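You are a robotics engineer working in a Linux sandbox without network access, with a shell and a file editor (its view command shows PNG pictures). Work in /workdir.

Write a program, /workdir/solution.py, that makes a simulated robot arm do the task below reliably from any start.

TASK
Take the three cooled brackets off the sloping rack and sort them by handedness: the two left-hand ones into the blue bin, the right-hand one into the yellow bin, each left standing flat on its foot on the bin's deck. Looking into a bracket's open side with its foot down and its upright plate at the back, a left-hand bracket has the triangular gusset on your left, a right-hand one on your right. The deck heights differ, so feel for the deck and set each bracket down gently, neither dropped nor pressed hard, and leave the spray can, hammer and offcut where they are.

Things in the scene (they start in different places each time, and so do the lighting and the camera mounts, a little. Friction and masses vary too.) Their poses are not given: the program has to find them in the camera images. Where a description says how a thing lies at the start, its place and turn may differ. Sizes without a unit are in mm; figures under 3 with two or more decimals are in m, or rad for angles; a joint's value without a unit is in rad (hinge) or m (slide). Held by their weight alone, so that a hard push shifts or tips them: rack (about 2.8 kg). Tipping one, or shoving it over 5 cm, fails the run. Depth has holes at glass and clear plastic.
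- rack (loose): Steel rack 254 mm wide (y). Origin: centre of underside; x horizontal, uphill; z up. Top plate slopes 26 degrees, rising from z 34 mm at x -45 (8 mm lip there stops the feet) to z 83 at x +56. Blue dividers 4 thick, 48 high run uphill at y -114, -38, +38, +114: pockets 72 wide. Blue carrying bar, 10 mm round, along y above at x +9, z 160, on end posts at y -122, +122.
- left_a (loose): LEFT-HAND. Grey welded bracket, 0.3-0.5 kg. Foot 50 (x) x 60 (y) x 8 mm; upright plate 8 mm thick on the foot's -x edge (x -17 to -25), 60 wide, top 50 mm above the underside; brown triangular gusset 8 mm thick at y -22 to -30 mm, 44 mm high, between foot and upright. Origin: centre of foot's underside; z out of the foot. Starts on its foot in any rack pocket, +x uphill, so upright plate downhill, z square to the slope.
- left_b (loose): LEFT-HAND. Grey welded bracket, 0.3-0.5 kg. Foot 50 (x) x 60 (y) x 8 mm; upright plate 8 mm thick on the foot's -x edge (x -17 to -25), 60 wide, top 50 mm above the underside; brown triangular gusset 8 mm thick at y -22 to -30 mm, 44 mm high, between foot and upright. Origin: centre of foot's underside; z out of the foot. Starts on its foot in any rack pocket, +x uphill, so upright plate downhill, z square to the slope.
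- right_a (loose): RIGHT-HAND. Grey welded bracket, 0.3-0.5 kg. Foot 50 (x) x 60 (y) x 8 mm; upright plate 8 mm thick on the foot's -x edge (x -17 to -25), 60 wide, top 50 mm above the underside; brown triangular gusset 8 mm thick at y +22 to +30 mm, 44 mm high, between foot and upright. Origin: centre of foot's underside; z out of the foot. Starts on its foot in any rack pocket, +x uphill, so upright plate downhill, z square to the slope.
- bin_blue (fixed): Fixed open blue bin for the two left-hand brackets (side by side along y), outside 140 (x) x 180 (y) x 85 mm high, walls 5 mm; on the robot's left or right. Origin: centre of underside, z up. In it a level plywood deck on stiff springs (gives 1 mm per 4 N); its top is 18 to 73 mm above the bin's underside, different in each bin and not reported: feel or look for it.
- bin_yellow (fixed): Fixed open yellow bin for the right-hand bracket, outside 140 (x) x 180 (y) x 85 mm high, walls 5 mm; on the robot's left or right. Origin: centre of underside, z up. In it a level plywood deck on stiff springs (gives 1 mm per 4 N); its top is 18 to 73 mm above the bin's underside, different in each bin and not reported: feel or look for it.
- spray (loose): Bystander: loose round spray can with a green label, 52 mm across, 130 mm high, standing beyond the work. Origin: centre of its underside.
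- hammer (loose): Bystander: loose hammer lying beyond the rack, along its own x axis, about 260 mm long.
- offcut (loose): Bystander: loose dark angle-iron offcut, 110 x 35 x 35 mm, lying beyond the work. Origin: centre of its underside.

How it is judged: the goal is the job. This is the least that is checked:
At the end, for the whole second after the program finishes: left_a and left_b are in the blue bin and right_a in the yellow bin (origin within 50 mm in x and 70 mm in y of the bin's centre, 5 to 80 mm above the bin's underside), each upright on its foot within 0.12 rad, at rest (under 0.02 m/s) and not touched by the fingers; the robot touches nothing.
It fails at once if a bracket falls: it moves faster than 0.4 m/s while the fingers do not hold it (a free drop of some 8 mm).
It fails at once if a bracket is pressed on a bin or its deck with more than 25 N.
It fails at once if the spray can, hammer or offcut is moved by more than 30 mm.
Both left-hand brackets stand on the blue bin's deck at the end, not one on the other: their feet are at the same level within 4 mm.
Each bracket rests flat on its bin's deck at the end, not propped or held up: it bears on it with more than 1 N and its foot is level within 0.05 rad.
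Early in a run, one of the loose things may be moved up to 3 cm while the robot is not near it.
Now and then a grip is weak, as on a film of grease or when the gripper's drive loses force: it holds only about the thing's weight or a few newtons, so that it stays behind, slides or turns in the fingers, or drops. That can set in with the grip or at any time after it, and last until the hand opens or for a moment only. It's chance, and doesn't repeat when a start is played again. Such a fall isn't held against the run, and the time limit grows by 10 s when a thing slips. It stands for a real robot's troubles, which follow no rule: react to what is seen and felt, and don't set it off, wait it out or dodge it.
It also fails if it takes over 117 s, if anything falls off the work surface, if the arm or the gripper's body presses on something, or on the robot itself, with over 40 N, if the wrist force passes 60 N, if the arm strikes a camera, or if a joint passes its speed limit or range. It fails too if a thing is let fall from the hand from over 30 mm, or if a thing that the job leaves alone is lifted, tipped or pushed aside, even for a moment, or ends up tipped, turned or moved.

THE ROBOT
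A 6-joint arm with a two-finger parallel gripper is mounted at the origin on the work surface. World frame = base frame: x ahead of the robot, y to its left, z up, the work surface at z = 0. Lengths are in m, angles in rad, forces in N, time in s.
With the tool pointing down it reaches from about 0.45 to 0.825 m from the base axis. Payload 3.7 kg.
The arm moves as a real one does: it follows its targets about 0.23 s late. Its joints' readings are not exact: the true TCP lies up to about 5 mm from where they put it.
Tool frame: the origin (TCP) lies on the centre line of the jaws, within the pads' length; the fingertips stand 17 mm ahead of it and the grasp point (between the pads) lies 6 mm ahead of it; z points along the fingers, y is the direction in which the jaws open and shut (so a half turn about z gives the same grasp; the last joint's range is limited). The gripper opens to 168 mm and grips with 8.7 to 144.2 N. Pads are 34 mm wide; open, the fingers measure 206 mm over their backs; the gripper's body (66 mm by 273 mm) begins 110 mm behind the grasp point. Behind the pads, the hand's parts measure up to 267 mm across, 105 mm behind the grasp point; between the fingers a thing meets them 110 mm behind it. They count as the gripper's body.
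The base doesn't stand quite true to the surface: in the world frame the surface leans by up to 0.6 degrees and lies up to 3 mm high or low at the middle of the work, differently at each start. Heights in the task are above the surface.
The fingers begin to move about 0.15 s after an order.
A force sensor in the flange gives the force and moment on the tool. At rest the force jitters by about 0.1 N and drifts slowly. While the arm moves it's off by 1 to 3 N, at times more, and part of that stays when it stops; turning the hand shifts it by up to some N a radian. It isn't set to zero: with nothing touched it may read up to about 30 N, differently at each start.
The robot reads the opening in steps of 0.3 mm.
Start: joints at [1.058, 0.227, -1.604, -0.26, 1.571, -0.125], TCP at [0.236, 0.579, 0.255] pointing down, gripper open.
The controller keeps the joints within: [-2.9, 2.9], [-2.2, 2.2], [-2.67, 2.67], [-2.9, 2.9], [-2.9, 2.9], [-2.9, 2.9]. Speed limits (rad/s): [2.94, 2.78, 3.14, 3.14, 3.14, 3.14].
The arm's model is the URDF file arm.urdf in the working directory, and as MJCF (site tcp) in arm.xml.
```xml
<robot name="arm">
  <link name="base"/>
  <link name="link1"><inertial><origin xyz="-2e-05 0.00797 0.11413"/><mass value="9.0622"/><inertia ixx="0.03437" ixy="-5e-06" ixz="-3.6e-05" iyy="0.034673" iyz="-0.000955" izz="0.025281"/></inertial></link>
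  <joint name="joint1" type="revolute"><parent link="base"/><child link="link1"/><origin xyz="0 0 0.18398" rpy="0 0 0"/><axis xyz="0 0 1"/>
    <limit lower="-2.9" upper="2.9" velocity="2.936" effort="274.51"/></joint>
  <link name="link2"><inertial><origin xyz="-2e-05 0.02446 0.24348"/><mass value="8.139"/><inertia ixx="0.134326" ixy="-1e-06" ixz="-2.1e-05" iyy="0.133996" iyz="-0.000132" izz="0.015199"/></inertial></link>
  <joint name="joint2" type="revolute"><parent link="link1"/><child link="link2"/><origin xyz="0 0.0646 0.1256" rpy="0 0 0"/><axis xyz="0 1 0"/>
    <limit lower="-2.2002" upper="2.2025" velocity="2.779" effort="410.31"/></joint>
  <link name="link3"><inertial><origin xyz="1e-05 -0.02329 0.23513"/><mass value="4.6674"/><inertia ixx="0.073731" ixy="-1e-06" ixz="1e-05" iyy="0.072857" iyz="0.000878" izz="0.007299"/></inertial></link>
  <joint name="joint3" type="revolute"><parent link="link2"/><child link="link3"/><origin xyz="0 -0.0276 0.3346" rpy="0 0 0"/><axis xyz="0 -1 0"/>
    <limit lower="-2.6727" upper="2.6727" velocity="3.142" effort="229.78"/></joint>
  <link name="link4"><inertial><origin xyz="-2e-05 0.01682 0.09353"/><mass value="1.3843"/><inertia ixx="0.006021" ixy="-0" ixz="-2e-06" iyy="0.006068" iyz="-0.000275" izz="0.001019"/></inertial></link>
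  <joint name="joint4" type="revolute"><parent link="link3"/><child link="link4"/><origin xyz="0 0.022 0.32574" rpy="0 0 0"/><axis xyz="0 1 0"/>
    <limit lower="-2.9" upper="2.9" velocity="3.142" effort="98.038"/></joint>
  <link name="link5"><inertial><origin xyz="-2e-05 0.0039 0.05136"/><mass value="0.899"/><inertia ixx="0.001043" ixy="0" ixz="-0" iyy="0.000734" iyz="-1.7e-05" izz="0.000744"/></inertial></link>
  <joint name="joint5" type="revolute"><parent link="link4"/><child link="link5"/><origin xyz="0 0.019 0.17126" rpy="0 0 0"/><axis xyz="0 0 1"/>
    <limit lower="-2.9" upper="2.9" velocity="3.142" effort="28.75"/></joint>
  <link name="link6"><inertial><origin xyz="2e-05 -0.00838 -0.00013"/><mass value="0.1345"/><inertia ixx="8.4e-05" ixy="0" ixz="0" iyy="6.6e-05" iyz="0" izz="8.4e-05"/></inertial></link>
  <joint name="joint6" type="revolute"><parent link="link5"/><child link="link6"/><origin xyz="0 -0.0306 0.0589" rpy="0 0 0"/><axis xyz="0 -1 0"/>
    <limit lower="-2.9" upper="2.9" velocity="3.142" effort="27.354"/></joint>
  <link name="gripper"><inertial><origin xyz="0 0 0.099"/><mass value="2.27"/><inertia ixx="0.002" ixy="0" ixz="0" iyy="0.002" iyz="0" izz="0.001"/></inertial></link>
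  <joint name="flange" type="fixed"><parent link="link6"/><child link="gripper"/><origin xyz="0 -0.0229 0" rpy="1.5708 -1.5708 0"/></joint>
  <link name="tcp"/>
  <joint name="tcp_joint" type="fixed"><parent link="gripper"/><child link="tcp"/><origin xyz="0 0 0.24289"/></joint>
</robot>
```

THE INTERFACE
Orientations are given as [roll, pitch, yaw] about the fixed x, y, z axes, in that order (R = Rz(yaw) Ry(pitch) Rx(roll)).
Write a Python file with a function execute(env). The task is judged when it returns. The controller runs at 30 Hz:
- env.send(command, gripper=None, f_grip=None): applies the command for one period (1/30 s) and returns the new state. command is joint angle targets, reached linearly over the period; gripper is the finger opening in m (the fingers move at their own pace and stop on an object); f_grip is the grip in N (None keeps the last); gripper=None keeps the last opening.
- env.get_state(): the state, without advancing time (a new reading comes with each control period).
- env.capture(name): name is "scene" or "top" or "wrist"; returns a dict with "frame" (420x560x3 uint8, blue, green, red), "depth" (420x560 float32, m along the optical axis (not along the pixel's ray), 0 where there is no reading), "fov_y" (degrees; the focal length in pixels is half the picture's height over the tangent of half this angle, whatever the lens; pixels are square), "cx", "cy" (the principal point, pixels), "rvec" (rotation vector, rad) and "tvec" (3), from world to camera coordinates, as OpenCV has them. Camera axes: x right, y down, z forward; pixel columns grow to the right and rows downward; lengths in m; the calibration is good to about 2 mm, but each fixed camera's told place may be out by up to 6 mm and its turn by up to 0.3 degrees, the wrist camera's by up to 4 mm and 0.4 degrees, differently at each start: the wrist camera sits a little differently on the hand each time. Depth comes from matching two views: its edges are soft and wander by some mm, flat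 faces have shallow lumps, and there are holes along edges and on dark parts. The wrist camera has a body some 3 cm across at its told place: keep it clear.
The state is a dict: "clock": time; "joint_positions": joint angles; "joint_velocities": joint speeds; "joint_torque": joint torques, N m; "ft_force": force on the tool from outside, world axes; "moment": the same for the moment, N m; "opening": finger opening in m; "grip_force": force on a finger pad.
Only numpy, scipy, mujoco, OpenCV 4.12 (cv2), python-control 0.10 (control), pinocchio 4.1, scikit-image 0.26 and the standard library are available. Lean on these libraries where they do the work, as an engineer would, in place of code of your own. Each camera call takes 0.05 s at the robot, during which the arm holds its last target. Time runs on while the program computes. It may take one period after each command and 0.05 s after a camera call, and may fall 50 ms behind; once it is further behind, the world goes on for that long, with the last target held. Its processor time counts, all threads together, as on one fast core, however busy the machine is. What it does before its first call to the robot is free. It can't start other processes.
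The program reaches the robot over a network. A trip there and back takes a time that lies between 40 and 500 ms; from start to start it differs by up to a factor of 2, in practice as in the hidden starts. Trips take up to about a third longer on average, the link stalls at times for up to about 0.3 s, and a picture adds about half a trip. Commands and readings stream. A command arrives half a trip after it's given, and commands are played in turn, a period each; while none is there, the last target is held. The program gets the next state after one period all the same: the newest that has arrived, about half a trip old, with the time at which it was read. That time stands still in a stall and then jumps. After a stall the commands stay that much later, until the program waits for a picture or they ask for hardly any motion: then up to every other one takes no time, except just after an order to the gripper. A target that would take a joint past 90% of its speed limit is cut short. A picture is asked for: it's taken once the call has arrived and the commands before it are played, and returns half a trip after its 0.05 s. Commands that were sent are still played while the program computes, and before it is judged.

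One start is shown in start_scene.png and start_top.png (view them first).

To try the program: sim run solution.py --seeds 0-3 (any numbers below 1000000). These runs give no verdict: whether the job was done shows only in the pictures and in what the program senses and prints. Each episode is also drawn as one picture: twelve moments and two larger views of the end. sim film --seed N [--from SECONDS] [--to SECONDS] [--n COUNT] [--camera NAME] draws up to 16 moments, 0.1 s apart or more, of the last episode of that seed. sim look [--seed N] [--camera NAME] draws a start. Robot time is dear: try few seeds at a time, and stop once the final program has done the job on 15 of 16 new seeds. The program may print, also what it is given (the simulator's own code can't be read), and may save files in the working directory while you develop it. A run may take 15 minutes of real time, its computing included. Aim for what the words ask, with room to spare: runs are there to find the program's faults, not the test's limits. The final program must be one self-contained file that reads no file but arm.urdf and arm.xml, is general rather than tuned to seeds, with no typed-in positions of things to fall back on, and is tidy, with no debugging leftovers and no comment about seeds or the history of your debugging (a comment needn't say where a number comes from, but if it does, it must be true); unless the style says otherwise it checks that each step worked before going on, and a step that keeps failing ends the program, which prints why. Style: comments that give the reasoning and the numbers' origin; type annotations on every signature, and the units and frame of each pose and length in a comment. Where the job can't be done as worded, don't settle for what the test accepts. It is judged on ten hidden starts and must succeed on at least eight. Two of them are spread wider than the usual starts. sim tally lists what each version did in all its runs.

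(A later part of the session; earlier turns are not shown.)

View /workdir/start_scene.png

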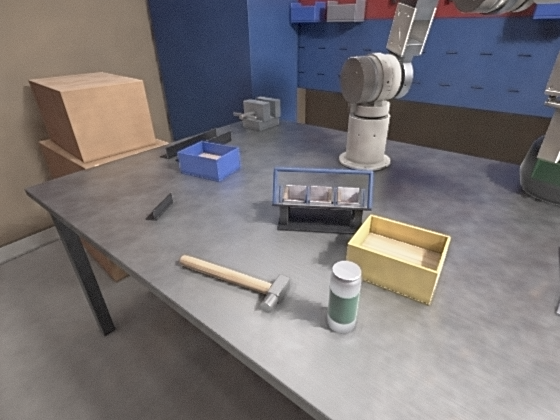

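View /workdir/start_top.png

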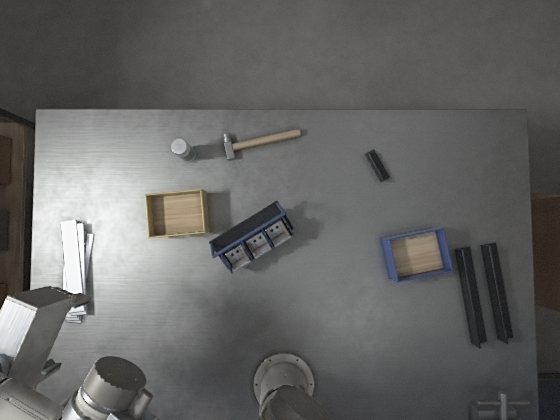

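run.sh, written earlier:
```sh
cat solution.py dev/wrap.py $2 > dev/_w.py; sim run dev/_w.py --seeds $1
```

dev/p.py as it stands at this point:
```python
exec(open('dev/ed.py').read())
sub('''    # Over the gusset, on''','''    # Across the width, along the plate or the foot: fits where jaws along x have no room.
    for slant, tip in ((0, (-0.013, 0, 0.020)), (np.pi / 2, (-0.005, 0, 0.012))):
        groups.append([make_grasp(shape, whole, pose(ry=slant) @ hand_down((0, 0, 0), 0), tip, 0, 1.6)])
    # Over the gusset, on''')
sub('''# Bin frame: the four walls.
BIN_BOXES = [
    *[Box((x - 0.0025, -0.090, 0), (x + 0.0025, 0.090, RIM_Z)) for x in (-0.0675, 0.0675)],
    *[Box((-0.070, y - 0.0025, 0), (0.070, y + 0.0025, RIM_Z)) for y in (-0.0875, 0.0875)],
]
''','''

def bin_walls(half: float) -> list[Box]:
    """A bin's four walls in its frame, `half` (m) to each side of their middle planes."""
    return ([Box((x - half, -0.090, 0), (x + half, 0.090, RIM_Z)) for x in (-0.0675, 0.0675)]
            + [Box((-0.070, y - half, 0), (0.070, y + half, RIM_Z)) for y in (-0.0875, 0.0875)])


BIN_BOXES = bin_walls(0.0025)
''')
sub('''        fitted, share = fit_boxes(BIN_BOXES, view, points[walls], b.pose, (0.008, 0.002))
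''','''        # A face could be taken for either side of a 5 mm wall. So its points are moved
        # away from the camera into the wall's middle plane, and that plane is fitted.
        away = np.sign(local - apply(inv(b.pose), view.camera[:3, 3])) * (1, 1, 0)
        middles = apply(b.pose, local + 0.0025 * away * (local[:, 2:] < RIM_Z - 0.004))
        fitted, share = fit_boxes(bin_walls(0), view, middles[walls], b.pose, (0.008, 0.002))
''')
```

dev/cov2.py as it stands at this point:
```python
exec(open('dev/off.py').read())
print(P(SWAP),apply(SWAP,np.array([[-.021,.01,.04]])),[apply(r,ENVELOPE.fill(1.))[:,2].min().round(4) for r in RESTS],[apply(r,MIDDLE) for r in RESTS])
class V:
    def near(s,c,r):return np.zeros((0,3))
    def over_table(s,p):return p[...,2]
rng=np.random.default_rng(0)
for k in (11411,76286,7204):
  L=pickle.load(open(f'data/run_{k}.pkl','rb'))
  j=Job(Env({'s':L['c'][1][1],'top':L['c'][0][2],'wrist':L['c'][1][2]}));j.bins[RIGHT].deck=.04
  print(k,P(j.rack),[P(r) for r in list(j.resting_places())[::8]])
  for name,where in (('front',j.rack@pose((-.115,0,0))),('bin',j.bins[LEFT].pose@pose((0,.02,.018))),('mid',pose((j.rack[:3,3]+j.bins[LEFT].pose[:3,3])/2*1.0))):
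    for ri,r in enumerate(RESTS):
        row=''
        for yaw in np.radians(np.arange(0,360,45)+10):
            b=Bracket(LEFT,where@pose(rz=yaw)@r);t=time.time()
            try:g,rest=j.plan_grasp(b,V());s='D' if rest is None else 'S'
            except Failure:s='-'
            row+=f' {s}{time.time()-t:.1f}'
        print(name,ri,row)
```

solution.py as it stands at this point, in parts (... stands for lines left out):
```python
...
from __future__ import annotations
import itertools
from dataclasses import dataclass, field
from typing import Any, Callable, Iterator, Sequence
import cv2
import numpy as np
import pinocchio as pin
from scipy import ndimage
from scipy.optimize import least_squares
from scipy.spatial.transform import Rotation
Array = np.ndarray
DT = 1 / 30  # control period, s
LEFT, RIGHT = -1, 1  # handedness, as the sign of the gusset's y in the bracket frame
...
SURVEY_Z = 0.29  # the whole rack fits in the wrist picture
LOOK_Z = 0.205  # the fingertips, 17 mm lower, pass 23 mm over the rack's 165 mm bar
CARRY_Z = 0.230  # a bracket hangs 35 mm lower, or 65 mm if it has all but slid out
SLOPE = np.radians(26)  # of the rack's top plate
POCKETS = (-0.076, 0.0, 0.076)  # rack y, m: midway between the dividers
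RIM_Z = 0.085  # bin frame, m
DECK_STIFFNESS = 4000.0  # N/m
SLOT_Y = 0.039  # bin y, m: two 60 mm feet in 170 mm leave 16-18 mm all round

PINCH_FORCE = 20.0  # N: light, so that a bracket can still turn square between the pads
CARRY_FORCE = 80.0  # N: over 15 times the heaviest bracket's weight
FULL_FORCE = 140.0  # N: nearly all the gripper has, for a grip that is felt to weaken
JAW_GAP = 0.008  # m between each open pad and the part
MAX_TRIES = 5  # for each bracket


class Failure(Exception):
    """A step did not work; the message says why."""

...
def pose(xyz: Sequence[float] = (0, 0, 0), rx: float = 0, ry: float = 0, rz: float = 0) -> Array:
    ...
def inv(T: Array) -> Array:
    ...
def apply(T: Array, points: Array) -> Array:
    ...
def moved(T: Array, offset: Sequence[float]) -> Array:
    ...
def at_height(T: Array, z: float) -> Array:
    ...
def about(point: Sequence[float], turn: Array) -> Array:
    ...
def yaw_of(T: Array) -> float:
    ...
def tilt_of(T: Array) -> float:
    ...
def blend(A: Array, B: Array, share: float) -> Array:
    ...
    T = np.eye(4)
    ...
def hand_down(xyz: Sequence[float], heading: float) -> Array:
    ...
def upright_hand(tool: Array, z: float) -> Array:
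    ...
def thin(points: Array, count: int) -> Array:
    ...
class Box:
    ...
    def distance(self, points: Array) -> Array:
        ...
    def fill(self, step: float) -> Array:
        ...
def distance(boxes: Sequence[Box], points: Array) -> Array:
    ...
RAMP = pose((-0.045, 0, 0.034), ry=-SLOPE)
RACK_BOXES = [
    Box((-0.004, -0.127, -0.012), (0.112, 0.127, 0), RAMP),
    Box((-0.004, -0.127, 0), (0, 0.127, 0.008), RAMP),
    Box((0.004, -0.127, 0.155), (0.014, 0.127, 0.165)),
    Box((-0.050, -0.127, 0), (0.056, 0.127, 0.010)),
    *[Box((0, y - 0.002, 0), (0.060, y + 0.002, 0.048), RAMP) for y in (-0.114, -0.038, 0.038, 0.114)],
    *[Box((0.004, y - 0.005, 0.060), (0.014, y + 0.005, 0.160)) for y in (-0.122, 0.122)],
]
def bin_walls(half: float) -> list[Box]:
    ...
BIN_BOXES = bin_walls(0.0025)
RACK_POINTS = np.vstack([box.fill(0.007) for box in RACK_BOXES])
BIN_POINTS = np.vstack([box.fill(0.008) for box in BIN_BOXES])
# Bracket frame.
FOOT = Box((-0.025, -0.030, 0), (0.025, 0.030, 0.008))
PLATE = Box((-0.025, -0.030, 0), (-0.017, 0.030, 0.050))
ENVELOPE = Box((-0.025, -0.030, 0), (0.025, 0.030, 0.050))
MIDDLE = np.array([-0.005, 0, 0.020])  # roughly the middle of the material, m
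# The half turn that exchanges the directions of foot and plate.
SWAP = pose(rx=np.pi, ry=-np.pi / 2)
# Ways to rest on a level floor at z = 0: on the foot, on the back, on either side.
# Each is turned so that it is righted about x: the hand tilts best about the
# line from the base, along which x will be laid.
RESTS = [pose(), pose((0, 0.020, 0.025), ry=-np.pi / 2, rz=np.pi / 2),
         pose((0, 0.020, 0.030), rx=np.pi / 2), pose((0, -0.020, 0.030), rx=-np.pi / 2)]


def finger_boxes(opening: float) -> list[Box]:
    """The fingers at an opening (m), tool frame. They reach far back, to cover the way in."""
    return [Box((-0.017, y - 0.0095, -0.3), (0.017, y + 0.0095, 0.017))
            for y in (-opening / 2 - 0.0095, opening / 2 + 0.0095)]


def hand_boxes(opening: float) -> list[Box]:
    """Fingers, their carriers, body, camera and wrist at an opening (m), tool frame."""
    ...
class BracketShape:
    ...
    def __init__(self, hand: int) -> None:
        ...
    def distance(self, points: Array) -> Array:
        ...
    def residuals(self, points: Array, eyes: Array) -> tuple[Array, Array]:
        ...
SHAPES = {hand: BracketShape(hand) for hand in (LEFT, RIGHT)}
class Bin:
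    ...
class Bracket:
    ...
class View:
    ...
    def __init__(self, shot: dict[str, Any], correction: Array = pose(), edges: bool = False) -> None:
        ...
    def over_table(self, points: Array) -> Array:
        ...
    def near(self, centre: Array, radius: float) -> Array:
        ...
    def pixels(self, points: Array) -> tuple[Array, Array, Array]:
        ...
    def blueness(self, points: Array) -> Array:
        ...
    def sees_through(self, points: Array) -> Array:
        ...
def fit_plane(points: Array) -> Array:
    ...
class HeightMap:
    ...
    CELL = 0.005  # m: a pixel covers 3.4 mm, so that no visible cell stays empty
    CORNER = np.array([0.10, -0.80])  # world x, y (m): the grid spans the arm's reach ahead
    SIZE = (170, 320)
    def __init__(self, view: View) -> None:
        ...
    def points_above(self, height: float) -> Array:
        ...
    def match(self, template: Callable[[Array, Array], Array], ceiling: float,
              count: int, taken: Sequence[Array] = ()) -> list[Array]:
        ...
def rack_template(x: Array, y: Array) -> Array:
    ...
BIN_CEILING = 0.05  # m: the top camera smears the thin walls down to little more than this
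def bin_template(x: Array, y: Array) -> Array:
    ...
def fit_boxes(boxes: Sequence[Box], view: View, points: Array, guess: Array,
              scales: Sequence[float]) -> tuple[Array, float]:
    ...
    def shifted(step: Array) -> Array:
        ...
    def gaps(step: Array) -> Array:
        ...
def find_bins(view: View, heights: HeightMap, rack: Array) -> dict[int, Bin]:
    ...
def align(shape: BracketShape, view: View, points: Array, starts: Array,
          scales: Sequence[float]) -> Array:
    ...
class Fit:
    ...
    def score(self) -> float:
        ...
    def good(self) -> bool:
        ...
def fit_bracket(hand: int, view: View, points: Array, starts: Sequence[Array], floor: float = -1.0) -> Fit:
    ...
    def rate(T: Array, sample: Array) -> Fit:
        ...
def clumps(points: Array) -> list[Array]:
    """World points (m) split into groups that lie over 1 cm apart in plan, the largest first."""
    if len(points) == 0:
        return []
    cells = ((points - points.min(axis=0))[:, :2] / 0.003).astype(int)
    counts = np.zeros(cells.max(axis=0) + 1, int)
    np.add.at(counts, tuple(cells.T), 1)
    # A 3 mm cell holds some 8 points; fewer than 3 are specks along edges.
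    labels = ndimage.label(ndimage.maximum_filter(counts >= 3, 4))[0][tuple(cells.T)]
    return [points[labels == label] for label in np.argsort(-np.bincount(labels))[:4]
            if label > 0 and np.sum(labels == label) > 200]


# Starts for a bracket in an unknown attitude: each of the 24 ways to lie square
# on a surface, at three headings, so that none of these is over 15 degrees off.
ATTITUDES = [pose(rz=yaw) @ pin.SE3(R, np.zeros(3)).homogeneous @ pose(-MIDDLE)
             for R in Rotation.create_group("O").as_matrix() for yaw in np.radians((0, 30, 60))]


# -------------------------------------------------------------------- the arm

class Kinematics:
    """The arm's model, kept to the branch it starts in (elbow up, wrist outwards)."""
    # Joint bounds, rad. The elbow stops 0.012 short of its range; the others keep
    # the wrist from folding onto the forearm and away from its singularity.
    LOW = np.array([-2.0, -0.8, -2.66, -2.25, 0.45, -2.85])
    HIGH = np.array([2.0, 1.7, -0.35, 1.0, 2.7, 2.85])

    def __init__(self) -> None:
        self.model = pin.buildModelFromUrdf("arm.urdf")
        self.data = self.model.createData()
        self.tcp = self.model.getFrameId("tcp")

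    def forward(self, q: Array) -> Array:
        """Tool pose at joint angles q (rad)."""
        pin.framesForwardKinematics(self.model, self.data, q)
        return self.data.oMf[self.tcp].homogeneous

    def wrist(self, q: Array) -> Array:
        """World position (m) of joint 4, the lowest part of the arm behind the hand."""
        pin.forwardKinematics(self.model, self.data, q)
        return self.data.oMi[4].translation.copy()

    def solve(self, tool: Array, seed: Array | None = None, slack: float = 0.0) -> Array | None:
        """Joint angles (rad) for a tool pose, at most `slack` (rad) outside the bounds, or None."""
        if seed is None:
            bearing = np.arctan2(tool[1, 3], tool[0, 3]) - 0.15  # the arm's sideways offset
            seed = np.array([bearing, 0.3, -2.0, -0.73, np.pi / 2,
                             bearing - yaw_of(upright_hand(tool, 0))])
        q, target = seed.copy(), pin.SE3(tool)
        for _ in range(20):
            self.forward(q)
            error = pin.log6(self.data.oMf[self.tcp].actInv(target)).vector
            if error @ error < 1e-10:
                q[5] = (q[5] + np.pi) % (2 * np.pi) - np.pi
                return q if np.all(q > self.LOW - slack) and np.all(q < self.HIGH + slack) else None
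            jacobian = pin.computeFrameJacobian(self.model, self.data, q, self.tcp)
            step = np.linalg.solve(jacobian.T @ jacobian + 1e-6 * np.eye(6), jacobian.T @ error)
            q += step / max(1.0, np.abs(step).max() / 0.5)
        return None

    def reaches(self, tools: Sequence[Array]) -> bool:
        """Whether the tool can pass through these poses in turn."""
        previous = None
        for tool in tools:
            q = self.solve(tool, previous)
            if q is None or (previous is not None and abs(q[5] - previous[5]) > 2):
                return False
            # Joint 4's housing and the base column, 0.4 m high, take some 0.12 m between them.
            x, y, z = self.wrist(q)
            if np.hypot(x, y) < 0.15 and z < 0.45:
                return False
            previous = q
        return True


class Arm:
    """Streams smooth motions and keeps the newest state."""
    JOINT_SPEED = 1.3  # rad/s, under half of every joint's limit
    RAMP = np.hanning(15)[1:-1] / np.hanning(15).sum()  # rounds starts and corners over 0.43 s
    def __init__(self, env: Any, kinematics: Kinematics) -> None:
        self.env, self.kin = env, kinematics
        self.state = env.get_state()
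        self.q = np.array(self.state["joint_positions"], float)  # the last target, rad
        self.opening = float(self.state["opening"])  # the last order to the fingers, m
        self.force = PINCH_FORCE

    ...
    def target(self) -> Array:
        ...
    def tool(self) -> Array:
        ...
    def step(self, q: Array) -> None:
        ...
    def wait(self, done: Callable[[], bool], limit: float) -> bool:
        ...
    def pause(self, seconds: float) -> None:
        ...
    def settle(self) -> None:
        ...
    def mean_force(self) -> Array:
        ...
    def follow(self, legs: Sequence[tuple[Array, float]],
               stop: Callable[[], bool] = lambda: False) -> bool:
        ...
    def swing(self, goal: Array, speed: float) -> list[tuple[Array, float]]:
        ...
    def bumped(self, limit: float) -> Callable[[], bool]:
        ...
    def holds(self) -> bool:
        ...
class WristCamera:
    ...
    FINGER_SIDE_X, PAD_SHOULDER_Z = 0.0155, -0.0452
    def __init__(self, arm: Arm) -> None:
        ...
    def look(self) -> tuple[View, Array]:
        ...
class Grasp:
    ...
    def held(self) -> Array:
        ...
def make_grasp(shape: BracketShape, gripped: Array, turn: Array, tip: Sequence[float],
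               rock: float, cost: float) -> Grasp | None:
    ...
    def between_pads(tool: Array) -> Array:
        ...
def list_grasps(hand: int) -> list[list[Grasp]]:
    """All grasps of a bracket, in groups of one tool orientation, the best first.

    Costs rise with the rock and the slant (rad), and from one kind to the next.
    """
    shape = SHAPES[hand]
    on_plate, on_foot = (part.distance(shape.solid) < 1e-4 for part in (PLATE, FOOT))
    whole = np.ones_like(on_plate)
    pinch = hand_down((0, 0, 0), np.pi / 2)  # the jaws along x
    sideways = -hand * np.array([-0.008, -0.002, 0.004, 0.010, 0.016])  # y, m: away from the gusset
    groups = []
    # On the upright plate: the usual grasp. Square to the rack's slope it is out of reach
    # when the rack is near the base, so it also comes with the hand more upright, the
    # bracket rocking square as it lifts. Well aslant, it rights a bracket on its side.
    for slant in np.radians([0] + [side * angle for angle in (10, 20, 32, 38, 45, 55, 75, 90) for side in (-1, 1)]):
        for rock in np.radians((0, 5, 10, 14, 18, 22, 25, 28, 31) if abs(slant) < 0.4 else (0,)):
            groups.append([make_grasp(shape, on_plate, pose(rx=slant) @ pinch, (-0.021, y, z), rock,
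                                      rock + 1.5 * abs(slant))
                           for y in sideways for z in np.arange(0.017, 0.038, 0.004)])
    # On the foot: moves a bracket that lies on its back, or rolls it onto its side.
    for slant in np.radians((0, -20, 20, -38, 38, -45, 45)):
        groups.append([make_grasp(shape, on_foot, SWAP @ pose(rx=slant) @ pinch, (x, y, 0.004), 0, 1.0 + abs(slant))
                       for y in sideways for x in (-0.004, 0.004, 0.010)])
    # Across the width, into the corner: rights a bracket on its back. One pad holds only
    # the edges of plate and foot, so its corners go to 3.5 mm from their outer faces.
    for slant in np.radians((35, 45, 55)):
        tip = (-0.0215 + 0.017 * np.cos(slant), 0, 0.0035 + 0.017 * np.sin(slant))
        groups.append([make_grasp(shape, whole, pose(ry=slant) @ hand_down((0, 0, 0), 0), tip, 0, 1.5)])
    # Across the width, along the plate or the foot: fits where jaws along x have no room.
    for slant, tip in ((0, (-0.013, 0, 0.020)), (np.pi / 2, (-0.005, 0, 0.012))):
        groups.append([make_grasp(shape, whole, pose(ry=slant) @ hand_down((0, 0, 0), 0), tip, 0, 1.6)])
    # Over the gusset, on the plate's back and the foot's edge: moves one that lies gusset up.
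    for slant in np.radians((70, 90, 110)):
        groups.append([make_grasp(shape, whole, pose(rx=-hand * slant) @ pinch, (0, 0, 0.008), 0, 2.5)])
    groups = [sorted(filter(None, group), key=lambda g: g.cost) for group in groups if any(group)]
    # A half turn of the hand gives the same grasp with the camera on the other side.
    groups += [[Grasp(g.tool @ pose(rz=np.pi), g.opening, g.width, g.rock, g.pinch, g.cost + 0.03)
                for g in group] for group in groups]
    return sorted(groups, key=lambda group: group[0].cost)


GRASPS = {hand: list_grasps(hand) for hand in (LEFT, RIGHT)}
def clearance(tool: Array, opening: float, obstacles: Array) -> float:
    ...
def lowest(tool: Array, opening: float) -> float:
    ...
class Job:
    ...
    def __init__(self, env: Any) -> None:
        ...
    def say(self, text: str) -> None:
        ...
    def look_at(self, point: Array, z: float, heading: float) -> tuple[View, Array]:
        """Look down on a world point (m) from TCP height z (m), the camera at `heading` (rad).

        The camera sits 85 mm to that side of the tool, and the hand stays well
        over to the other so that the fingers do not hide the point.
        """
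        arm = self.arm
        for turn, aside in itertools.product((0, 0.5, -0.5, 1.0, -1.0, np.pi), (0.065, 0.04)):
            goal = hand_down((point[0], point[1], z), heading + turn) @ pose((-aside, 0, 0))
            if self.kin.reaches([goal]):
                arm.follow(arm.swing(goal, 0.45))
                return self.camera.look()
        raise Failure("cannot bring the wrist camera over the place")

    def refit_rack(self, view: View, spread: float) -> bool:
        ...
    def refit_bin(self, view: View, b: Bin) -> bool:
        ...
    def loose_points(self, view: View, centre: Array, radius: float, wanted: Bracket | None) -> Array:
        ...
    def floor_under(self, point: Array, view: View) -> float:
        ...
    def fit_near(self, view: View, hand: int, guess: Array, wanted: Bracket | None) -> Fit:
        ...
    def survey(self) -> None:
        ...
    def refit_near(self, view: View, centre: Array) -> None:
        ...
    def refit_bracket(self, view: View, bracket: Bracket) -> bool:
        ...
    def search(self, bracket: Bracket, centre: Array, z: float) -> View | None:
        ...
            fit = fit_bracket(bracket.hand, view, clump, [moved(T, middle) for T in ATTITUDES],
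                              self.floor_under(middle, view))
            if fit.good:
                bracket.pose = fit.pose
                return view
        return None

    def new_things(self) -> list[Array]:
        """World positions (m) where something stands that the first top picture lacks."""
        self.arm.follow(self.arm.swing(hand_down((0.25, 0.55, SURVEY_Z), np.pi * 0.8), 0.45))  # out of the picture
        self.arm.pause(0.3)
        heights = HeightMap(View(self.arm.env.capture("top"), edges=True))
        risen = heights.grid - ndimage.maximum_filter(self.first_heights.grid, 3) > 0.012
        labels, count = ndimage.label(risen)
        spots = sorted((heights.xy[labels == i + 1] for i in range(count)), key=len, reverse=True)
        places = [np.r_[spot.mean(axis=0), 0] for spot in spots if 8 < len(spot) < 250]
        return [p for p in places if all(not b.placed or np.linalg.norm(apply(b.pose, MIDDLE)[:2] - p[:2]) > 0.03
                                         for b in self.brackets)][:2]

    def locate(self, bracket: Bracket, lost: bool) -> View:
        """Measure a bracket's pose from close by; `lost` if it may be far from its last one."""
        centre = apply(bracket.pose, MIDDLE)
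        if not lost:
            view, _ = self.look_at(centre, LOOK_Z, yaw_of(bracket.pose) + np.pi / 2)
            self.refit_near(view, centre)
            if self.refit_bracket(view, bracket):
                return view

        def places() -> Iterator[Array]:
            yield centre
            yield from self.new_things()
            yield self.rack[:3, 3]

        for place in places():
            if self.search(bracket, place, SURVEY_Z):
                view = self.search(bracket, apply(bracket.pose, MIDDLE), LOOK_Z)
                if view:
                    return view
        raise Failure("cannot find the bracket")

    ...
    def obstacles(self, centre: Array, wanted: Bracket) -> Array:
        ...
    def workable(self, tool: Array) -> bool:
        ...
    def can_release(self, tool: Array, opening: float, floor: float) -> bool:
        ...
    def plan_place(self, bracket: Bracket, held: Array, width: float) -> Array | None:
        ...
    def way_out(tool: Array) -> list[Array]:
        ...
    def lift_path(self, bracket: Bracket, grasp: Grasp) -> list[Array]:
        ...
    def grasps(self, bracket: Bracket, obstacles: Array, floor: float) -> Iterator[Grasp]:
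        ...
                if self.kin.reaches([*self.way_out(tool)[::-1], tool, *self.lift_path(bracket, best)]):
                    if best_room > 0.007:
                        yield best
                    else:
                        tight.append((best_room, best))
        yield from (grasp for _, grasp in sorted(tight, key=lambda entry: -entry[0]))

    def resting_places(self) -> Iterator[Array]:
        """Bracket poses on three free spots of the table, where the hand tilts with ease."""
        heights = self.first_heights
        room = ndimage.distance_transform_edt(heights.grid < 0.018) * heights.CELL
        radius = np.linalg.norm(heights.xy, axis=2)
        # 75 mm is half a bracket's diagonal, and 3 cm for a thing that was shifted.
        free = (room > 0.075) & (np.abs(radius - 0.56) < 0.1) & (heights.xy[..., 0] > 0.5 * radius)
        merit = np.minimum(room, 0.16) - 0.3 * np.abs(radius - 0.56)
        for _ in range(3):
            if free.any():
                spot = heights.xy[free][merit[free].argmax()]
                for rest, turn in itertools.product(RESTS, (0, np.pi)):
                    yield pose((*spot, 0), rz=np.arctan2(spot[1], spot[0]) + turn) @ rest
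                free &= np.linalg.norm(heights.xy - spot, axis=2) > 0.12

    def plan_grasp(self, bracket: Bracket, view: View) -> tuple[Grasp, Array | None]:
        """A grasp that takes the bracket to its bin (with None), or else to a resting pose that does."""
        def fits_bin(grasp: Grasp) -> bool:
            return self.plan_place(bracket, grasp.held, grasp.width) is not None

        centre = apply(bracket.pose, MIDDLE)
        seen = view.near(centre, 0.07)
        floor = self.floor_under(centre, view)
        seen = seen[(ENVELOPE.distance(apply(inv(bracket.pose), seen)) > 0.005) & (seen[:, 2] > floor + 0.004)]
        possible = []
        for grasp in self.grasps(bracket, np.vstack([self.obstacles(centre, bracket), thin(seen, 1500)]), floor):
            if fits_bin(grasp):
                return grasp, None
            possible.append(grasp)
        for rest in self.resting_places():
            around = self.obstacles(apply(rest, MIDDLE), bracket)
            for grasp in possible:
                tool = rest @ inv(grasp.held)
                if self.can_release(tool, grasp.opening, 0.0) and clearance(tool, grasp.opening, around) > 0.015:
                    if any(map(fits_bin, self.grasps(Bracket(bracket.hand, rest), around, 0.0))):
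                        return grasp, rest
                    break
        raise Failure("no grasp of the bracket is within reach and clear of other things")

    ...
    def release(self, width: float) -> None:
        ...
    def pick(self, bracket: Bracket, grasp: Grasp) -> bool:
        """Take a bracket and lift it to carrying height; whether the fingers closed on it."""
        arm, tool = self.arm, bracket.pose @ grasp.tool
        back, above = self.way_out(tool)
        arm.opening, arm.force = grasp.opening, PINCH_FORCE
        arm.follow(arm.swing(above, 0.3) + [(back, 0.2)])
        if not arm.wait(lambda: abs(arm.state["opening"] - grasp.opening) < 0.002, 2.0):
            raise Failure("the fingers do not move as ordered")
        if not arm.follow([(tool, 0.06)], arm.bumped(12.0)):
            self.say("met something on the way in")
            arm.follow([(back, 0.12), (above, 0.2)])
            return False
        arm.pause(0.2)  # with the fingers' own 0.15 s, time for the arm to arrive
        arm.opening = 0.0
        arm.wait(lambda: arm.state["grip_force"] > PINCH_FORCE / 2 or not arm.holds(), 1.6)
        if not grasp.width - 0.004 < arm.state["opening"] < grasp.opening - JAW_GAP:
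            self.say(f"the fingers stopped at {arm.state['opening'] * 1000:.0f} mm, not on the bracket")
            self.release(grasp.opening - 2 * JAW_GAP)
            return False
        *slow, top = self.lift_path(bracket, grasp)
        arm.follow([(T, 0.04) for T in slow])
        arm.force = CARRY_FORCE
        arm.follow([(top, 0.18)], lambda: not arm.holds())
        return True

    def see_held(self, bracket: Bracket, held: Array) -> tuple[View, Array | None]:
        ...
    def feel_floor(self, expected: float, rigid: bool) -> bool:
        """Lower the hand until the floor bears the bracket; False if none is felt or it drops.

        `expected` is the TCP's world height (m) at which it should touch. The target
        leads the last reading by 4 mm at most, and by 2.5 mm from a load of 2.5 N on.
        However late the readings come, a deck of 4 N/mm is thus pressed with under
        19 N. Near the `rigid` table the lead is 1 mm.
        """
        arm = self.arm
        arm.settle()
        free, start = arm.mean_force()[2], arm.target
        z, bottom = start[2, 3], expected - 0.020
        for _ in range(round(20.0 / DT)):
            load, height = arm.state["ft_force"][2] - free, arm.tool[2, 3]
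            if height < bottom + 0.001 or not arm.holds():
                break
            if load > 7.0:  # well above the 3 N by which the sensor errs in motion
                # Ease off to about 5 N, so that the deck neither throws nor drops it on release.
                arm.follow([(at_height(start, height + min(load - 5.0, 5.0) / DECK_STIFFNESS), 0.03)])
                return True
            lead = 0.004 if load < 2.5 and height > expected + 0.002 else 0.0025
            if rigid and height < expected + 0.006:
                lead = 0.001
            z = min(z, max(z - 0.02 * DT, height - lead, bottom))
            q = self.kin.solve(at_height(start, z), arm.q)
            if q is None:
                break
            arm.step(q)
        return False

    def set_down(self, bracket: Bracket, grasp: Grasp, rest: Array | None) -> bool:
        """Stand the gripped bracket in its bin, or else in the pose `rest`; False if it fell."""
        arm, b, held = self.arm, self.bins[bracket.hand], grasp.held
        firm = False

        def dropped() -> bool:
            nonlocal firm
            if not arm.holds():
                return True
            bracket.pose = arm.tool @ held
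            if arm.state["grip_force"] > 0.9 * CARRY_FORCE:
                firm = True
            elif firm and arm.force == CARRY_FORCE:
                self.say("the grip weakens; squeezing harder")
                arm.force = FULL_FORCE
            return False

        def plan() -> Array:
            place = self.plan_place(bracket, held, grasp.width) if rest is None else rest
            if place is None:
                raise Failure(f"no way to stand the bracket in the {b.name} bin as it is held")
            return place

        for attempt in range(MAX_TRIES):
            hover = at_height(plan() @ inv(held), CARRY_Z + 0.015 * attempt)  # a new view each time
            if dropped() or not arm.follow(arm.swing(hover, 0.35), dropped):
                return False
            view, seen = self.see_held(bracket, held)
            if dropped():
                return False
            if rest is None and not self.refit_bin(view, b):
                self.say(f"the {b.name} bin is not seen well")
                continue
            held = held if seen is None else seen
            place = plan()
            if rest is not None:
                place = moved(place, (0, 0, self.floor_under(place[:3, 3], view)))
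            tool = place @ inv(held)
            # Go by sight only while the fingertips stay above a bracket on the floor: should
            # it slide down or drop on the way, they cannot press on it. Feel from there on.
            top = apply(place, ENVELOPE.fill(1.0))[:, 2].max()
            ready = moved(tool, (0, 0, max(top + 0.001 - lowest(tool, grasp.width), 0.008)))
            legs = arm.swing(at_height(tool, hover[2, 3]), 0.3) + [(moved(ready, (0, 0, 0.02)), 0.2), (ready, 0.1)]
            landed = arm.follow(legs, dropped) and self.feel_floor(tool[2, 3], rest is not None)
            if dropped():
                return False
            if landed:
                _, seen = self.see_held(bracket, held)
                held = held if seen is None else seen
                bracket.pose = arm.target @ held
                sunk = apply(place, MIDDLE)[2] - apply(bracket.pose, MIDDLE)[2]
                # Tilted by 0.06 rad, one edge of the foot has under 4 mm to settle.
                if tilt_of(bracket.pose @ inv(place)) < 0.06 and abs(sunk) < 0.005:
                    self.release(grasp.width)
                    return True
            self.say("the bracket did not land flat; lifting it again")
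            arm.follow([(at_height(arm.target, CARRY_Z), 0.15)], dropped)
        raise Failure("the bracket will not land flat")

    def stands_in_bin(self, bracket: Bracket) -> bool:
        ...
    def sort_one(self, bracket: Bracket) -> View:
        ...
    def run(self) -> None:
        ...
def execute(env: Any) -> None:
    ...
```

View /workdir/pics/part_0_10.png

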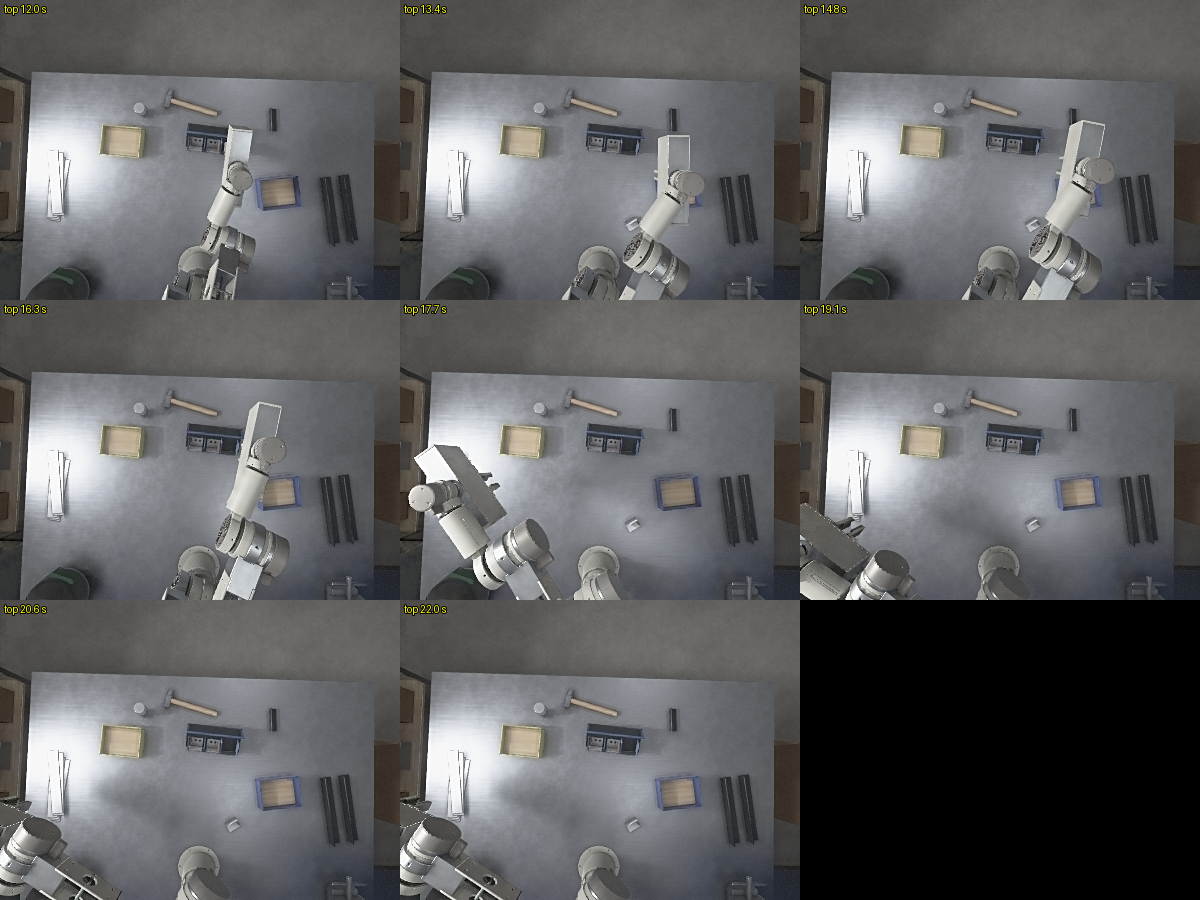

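```bash
cd /workdir; cat > dev/p.py <<'E'
exec(open('dev/ed.py').read())
sub("FULL_FORCE = 140.0  # N: nearly all the gripper has, for a grip that is felt to weaken\n","LIGHT_FORCE = 9.0  # N: about the gripper's least, so that a bracket slides rather than jams\n")
between("    # Across the width, into the corner","    # Across the width, along","")
between("# Ways to rest on a level floor","\n\ndef finger_boxes",'''# Ways to rest on a level floor at z = 0, MIDDLE about over the origin. Each is turned
# so that the next move rolls it about x: the hand tilts best about the line from the
# base, along which x will be laid.
ON_FOOT = pose()
ON_SIDES = [pose((0, 0.020 * side, 0.030), rx=side * np.pi / 2) for side in (1, -1)]
ON_BACK = pose((0.020, 0, 0.025), ry=-np.pi / 2)
''')
between("    def resting_places(","        heights = self.first_heights",'''    def free_spots(self) -> list[Array]:
        """Up to three free spots of the table where the hand tilts with ease, as poses.

        Each comes twice, its x axis pointing from the base and towards it.
        """
''')
between("        for _ in range(3):\n            if free.any()","    def plan_grasp",'''        spots = []
        while free.any() and len(spots) < 6:
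            x, y = heights.xy[free][merit[free].argmax()]
            spots += [pose((x, y, 0), rz=np.arctan2(y, x) + turn) for turn in (0, np.pi)]
            free &= np.linalg.norm(heights.xy - (x, y), axis=2) > 0.12
        return spots

''')
sub('''(with None), or else to a resting pose that does."""''','''(with None), or else to a better resting pose."""''')
sub('''        for rest in self.resting_places():
''','''        # From its side a bracket takes one more move to the bin, from its back two.
        for way, spot in itertools.product((ON_FOOT, *ON_SIDES, ON_BACK), self.free_spots()):
            rest = spot @ way
''')
sub("if any(map(fits_bin, self.grasps(Bracket(bracket.hand, rest), around, 0.0))):","if way is ON_BACK or any(map(fits_bin, self.grasps(Bracket(bracket.hand, rest), around, 0.0))):")
sub("JOINT_SPEED = 1.3  # rad/s, under half of every joint's limit","JOINT_SPEED = 1.7  # rad/s, about 60% of the lowest limit")
sub("        self.q = np.array(self.state[\"joint_positions\"], float)  # the last target, rad\n","        self.q = np.array(self.state[\"joint_positions\"], float)  # the last target, rad\n        self.home = self.target  # the tool pose at the start, clear of the top camera's view\n")
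between("    def new_things(","    def locate(",'''    def new_things(self, centre: Array) -> list[Array]:
        """World positions (m) of things the first top picture lacks, those nearest `centre` (m) first."""
        arm = self.arm
        arm.follow(arm.swing(arm.home, 0.45))
        arm.pause(0.3)
        heights = HeightMap(View(arm.env.capture("top"), edges=True))
        labels, count = ndimage.label(heights.grid - ndimage.maximum_filter(self.first_heights.grid, 3) > 0.012)
        spots = [heights.xy[labels == i + 1] for i in range(count)]
        places = [np.r_[spot.mean(axis=0), 0] for spot in spots if 8 < len(spot) < 250]  # 2 to 60 cm^2
        known = [(apply(b.pose, MIDDLE), 0.03) for b in self.brackets if b.placed] + [(arm.home[:3, 3], 0.2)]
        places = [p for p in places if all(np.linalg.norm((p - at)[:2]) > reach for at, reach in known)]
        return sorted(places, key=lambda p: np.linalg.norm(p - centre))[:3]

''')
sub("yield from self.new_things()","yield from self.new_things(centre)")
sub('"cannot bring the wrist camera over the place"','f"the place x {point[0]:.2f}, y {point[1]:.2f} m is out of the arm\'s reach"')
sub('''lift it to carrying height; whether the fingers closed on it."""''','''lift it to carrying height; False if it was left where it lay."""''')
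sub('''        arm.force = CARRY_FORCE
        arm.follow([(top, 0.18)], lambda: not arm.holds())
''','''        # Only just clear of its seat, a fall would still be harmless: prove the grip here.
        arm.force = CARRY_FORCE
        if not arm.wait(lambda: arm.state["grip_force"] > 0.9 * CARRY_FORCE or not arm.holds(), 1.2):
            self.say(f"the grip is weak ({arm.state['grip_force']:.0f} N); putting the bracket back")
            arm.force, bumped = LIGHT_FORCE, arm.bumped(25.0)
            arm.follow([(T, 0.03) for T in (*slow[::-1], tool)], lambda: bumped() or not arm.holds())
            arm.settle()
            if arm.holds():
                self.release(grasp.opening - 2 * JAW_GAP)
                return False
        arm.follow([(top, 0.18)], lambda: not arm.holds())
''')
between("        firm = False\n","        def plan()",'''
        def dropped() -> bool:
            if arm.holds():
                bracket.pose = arm.tool @ held  # where to start looking, should it fall
            return not arm.holds()

''')
sub('''            # Go by sight only while the fingertips stay above a bracket on the floor: should
            # it slide down or drop on the way, they cannot press on it. Feel from there on.
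            top = apply(place, ENVELOPE.fill(1.0))[:, 2].max()
            ready = moved(tool, (0, 0, max(top + 0.001 - lowest(tool, grasp.width), 0.008)))
''','''            # Go by sight only while the fingertips stay above a bracket on the deck: should
            # it slide down or drop on the way, they cannot press on it. Feel from there on.
            gap = place[2, 3] + 0.051 - lowest(tool, grasp.width) if rest is None else 0
            ready = moved(tool, (0, 0, max(gap, 0.008)))
''')
sub("        19 N. Near the `rigid` table the lead is 1 mm.","        19 N. On the `rigid` table only the arm gives, by about 1 mm per 11 N, so there\n        the lead is 1.5 mm.")
sub('''            if rigid and height < expected + 0.006:
                lead = 0.001
''','''            lead = 0.0015 if rigid else lead
''')
E
python3 dev/p.py; sed -i 's/apply(r,ENVELOPE.*$/0)/; s/^print(P(SWAP).*/RESTS=[ON_FOOT,*ON_SIDES,ON_BACK]/; s/list(j.resting_places())\[::8\]/j.free_spots()[::2]/' dev/cov2.py; OMP_NUM_THREADS=1 python3 dev/cov2.py | head -15
cat > dev/inj2.py <<'E'

# fault injection: cap the grip force for some grasps (counted by closings)
_send2=_Env.send;_J={'n':0,'g':1}
def _s2(s,q,gripper=None,f_grip=None):
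    if gripper==0 and _J['g']!=0:_J['n']+=1
    _J['g']=gripper
    if _J['n'] in (1,3):f_grip=min(f_grip,20 if _J['n']==1 else 12)
    return _send2(s,q,gripper=gripper,f_grip=f_grip)
_Env.send=_s2
E
sh dev/run.sh 4 dev/inj.py > out.txt; sh dev/run.sh 0 dev/inj2.py >> out.txt; grep -v -e drawn -e printed -e survey out.txt | cut -c1-190
```

```text
import 18.026660919189453 [130, 130]
11411 [530. 120.   0.] rpy [ 0. -0. 21.] ['[ 365. -415.    0.] rpy [  0.    0.  -48.7]', '[ 245. -420.    0.] rpy [  0.    0.  -59.7]', '[ 370. -285.    0.] rpy [  0.    0.  -37.6]']
front 0  D1.9 D0.0 D0.0 D0.3 D0.2 D0.1 D0.0 D0.3
front 1  -0.4 S0.3 S0.4 -0.5 -0.4 S0.1 S0.1 D0.0
front 2  D0.1 S0.2 S0.3 D0.1 -0.2 S0.2 S0.3 S0.3
front 3  S0.2 S0.1 S0.1 S0.2 S0.2 S0.2 S0.2 S0.2
bin 0  D0.0 D0.0 D0.0 D0.0 D0.0 D0.0 D0.0 D0.0
bin 1  S0.2 S0.1 S0.1 S0.2 S0.2 S0.1 S0.2 S0.2
bin 2  S0.2 S0.2 S0.2 S0.3 S0.2 S0.2 S0.3 S0.2
bin 3  S0.2 S0.1 S0.2 S0.2 S0.2 S0.1 S0.1 S0.2
mid 0  D0.0 D0.1 D0.2 D0.0 D0.0 D0.0 D0.2 D0.0
mid 1  D0.1 S0.3 S0.4 S0.3 S0.2 S0.2 S0.1 D0.1
mid 2  S0.2 S0.2 S0.2 S0.2 S0.2 S0.2 S0.2 S0.2
mid 3  S0.2 S0.1 S0.2 S0.2 S0.2 S0.1 S0.2 S0.2
76286 [ 650. -120.    0.] rpy [  0.   0. -21.] ['[460.  10.   0.] rpy [ 0.  -0.   1.2]', '[290. 500.   0.] rpy [ 0.  -0.  59.9]', '[550.  90.   0.] rpy [ 0.  -0.   9.3]']
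seed 4: ran (66.68 s, 0.28 s of it while the program computed)
  peaks (forces smoothed over 0.04 s; joint_speed as a share of its limit): {'wrist_N': 9.01, 'joint_speed': 0.5}
    inject {1: 0.35}
        3.9-  5.6 cpu0.25 locate: ('[532.1  36.9  48.8] rpy [ -1.7 -25.9  21.6]', 'in rack', '[ 24.2 -74.7   0.7] rpy [-1.1  0.1  1.1]')
        5.6-  5.6 cpu0.10 plan_grasp: ('[-20.7   4.   38. ] rpy [-170.    0.   90.]', 10, False)
        5.6- 11.4 cpu0.15 pick: (True, 0.006952, [[-8.3, -2.3, -6.8], [5.0, 3.7, 6.3]])
       12.7- 13.6 cpu0.19 see_held: [ -2.2   0.9 -26.3] rpy [ 0.6  3.1 -0.9]
       14.7- 18.5 cpu0.12 feel_floor: (True, [[-2.2, -0.4, -1.5], [0.8, 2.8, 13.4]], 'dz', np.float64(-10.0))
       18.5- 19.4 cpu0.19 see_held: [0.5 0.4 0.2] rpy [-0.1 -0.2  0.4]
         in bin True [ 6.8 39.4 43.6] rpy [-0.4 -0.1  2.4] deck 45.0 [ 607.9 -301.1    4.5] rpy [ 0.   0.  -7.2]
    [ 21.8 s] a left-hand bracket stands in the blue bin
       21.8- 23.8 cpu0.31 locate: ('[506.2 105.9  48.7] rpy [  0.5 -26.2  20.4]', 'in rack', '[24.1 -1.8  0.5] rpy [ 0.7 -0.2  0.5]')
       23.8- 23.8 cpu0.07 plan_grasp: ('[-20.7  -4.   38. ] rpy [-170.    0.   90.]', 10, False)
       23.8- 29.6 cpu0.18 pick: (True, 0.007584, [[-5.9, -1.7, -8.2], [5.6, 2.9, 7.5]])
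       31.0- 31.8 cpu0.18 see_held: [ 1.9 -0.5  0.2] rpy [-0.3  0.  -1.6]
       32.8- 39.9 cpu0.29 feel_floor: (True, [[-2.6, -3.1, -4.5], [0.7, 0.0, 10.4]], 'dz', np.float64(-31.9))
       39.9- 40.8 cpu0.22 see_held: [0.2 0.2 0. ] rpy [0.6 0.2 0.5]
         in bin True [ 4.9 -0.3 69. ] rpy [0.4 0.6 1.2] deck 70.2 [449.3 369.7   4. ] rpy [ 0.  -0.   0.2]
    [ 43.2 s] a right-hand bracket stands in the yellow bin
       43.2- 45.1 cpu0.26 locate: ('[477.8 180.9  48.9] rpy [ -1.7 -25.8  21.4]', 'in rack', '[23.4 78.3  0.9] rpy [-1.   0.2  1.4]')
       45.1- 45.1 cpu0.09 plan_grasp: ('[-19.8   4.   41.8] rpy [-166.    0.   90.]', 14, False)
       45.1- 51.1 cpu0.16 pick: (True, 0.007584, [[-5.5, -3.7, -6.1], [2.5, 0.8, 7.2]])
       53.1- 53.9 cpu0.19 see_held: [1.8 0.4 0.4] rpy [ 1.2 -0.3 -1.9]
       55.1- 61.8 cpu0.23 feel_floor: (True, [[-3.8, -1.4, -1.5], [0.0, 1.5, 12.2]], 'dz', np.float64(-28.5))
       61.8- 62.5 cpu0.23 see_held: [-0.6  0.5  0. ] rpy [ 0.1 -0.1  0.5]
         in bin True [  5.8 -38.6  43.1] rpy [-0.3  0.2  3.8] deck 44.1 [ 608.3 -303.     4.3] rpy [ 0.   0.  -6.9]
    [ 65.0 s] a left-hand bracket stands in the blue bin
         in bin True [ 6.2 41.5 42.7] rpy [-0.6  0.7  1.9] deck 44.1 [ 608.3 -303.     4.3] rpy [ 0.   0.  -6.9]
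    done: all three brackets are sorted
    log 11411
1 run
seed 0: ran (84.52 s, 0.36 s of it while the program computed)
  peaks (forces smoothed over 0.04 s; joint_speed as a share of its limit): {'wrist_N': 29.24, 'joint_speed': 0.53}
        3.5-  5.1 cpu0.27 locate: ('[443.8 -42.1  48.3] rpy [ -1.  -25.5 -25.4]', 'in rack', '[ 23.3 -75.8   1.2] rpy [-0.8  0.5  0.5]')
        5.1-  5.1 cpu0.06 plan_grasp: ('[-18.4   4.   45.4] rpy [-158.    0.   90.]', 22, False)
    [ 10.7 s] the grip is weak (20 N); putting the bracket back
        5.1- 15.3 cpu0.25 pick: (False, 0.031599999999999996, [[-11.3, -2.8, -5.3], [6.1, 3.7, 28.9]])
       15.3- 16.6 cpu0.29 locate: ('[445.9 -42.8  48. ] rpy [ -0.7 -25.6 -25.3]', 'in rack', '[ 24.  -74.6   0.5] rpy [-0.5  0.4  0.2]')
       16.6- 16.6 cpu0.07 plan_grasp: ('[-18.4   4.   45.4] rpy [-158.    0.   90.]', 22, False)
       16.6- 22.1 cpu0.15 pick: (True, 0.007584, [[-5.5, -3.5, -5.7], [5.4, 3.6, 9.0]])
       23.8- 24.7 cpu0.14 see_held: [ 1.3 -0.5 -3. ] rpy [ 1.   0.2 -1.7]
       25.7- 30.4 cpu0.18 feel_floor: (True, [[-0.8, -0.8, -0.6], [2.4, 2.6, 13.4]], 'dz', np.float64(-20.8))
       30.4- 31.1 cpu0.16 see_held: [0.3 0.7 0. ] rpy [-0.2 -0.   1.1]
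         in bin True [ 5.5 39.9 71.9] rpy [-0.2  0.5  2.9] deck 72.9 [ 566.  -401.9    1.2] rpy [ 0.  -0.   5.5]
    [ 33.2 s] a left-hand bracket stands in the blue bin
       33.2- 35.1 cpu0.36 locate: ('[477.3  22.2  48.5] rpy [  1.5 -25.8 -27.5]', 'in rack', '[24.8 -2.1  0.6] rpy [ 0.7  0.2 -1.6]')
       35.1- 35.1 cpu0.08 plan_grasp: ('[-18.9  -4.   45.6] rpy [-162.    0.   90.]', 18, False)
    [ 40.6 s] the grip is weak (12 N); putting the bracket back
       35.1- 45.2 cpu0.28 pick: (False, 0.030336, [[-11.7, -2.3, -4.1], [3.9, 2.7, 26.6]])
       45.2- 46.5 cpu0.29 locate: ('[477.3  22.4  48.6] rpy [  1.3 -26.  -26.2]', 'in rack', '[24.5 -2.1  0.8] rpy [ 0.9  0.  -0.8]')
       46.5- 46.5 cpu0.06 plan_grasp: ('[-18.9  -4.   45.6] rpy [-162.    0.   90.]', 18, False)
       46.5- 52.1 cpu0.14 pick: (True, 0.007584, [[-5.5, -3.6, -6.0], [7.0, 1.4, 8.2]])
       53.4- 54.1 cpu0.18 see_held: [ 2.2  0.6 -2.2] rpy [-0.7  0.5 -0.9]
       55.1- 59.5 cpu0.16 feel_floor: (True, [[-2.8, -0.9, -0.0], [0.2, 1.7, 12.9]], 'dz', np.float64(-21.4))
       59.5- 60.2 cpu0.21 see_held: [ 0.1  0.2 -0. ] rpy [ 0.3 -0.   0.1]
         in bin True [ 3.9 -0.5 70.9] rpy [ 0.5  0.7 -1.1] deck 72.1 [414.1 321.8   5. ] rpy [  0.    0.  -11.2]
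    [ 62.3 s] a right-hand bracket stands in the yellow bin
       62.3- 64.1 cpu0.20 locate: ('[512.   93.8  49. ] rpy [ -0.5 -25.7 -25.6]', 'in rack', '[25.6 77.   0.7] rpy [-0.5  0.3 -0. ]')
       64.1- 64.1 cpu0.04 plan_grasp: ('[-21.   4.  34.] rpy [180.  -0.  90.]', 0, False)
       64.1- 69.9 cpu0.15 pick: (True, 0.007584, [[-6.2, -3.1, -7.5], [3.4, 1.8, 7.2]])
       72.1- 72.8 cpu0.16 see_held: [ 1.5 -0.8 -0.7] rpy [ 0.3  0.4 -0.9]
       73.7- 80.1 cpu0.23 feel_floor: (True, [[-3.4, -1.4, -2.6], [0.2, 1.6, 12.1]], 'dz', np.float64(-34.9))
       80.1- 80.8 cpu0.23 see_held: [ 0.   0.2 -0.1] rpy [0.3 0.  0.2]
         in bin True [  4.9 -38.7  70.7] rpy [0.2 0.5 1.6] deck 71.8 [ 566.7 -403.     1.1] rpy [ 0.  -0.   5.5]
    [ 83.0 s] a left-hand bracket stands in the blue bin
         in bin True [ 5.1 41.8 70.8] rpy [0.3 0.5 2.5] deck 71.8 [ 566.7 -403.     1.1] rpy [ 0.  -0.   5.5]
    done: all three brackets are sorted
    log 50693
1 run
```

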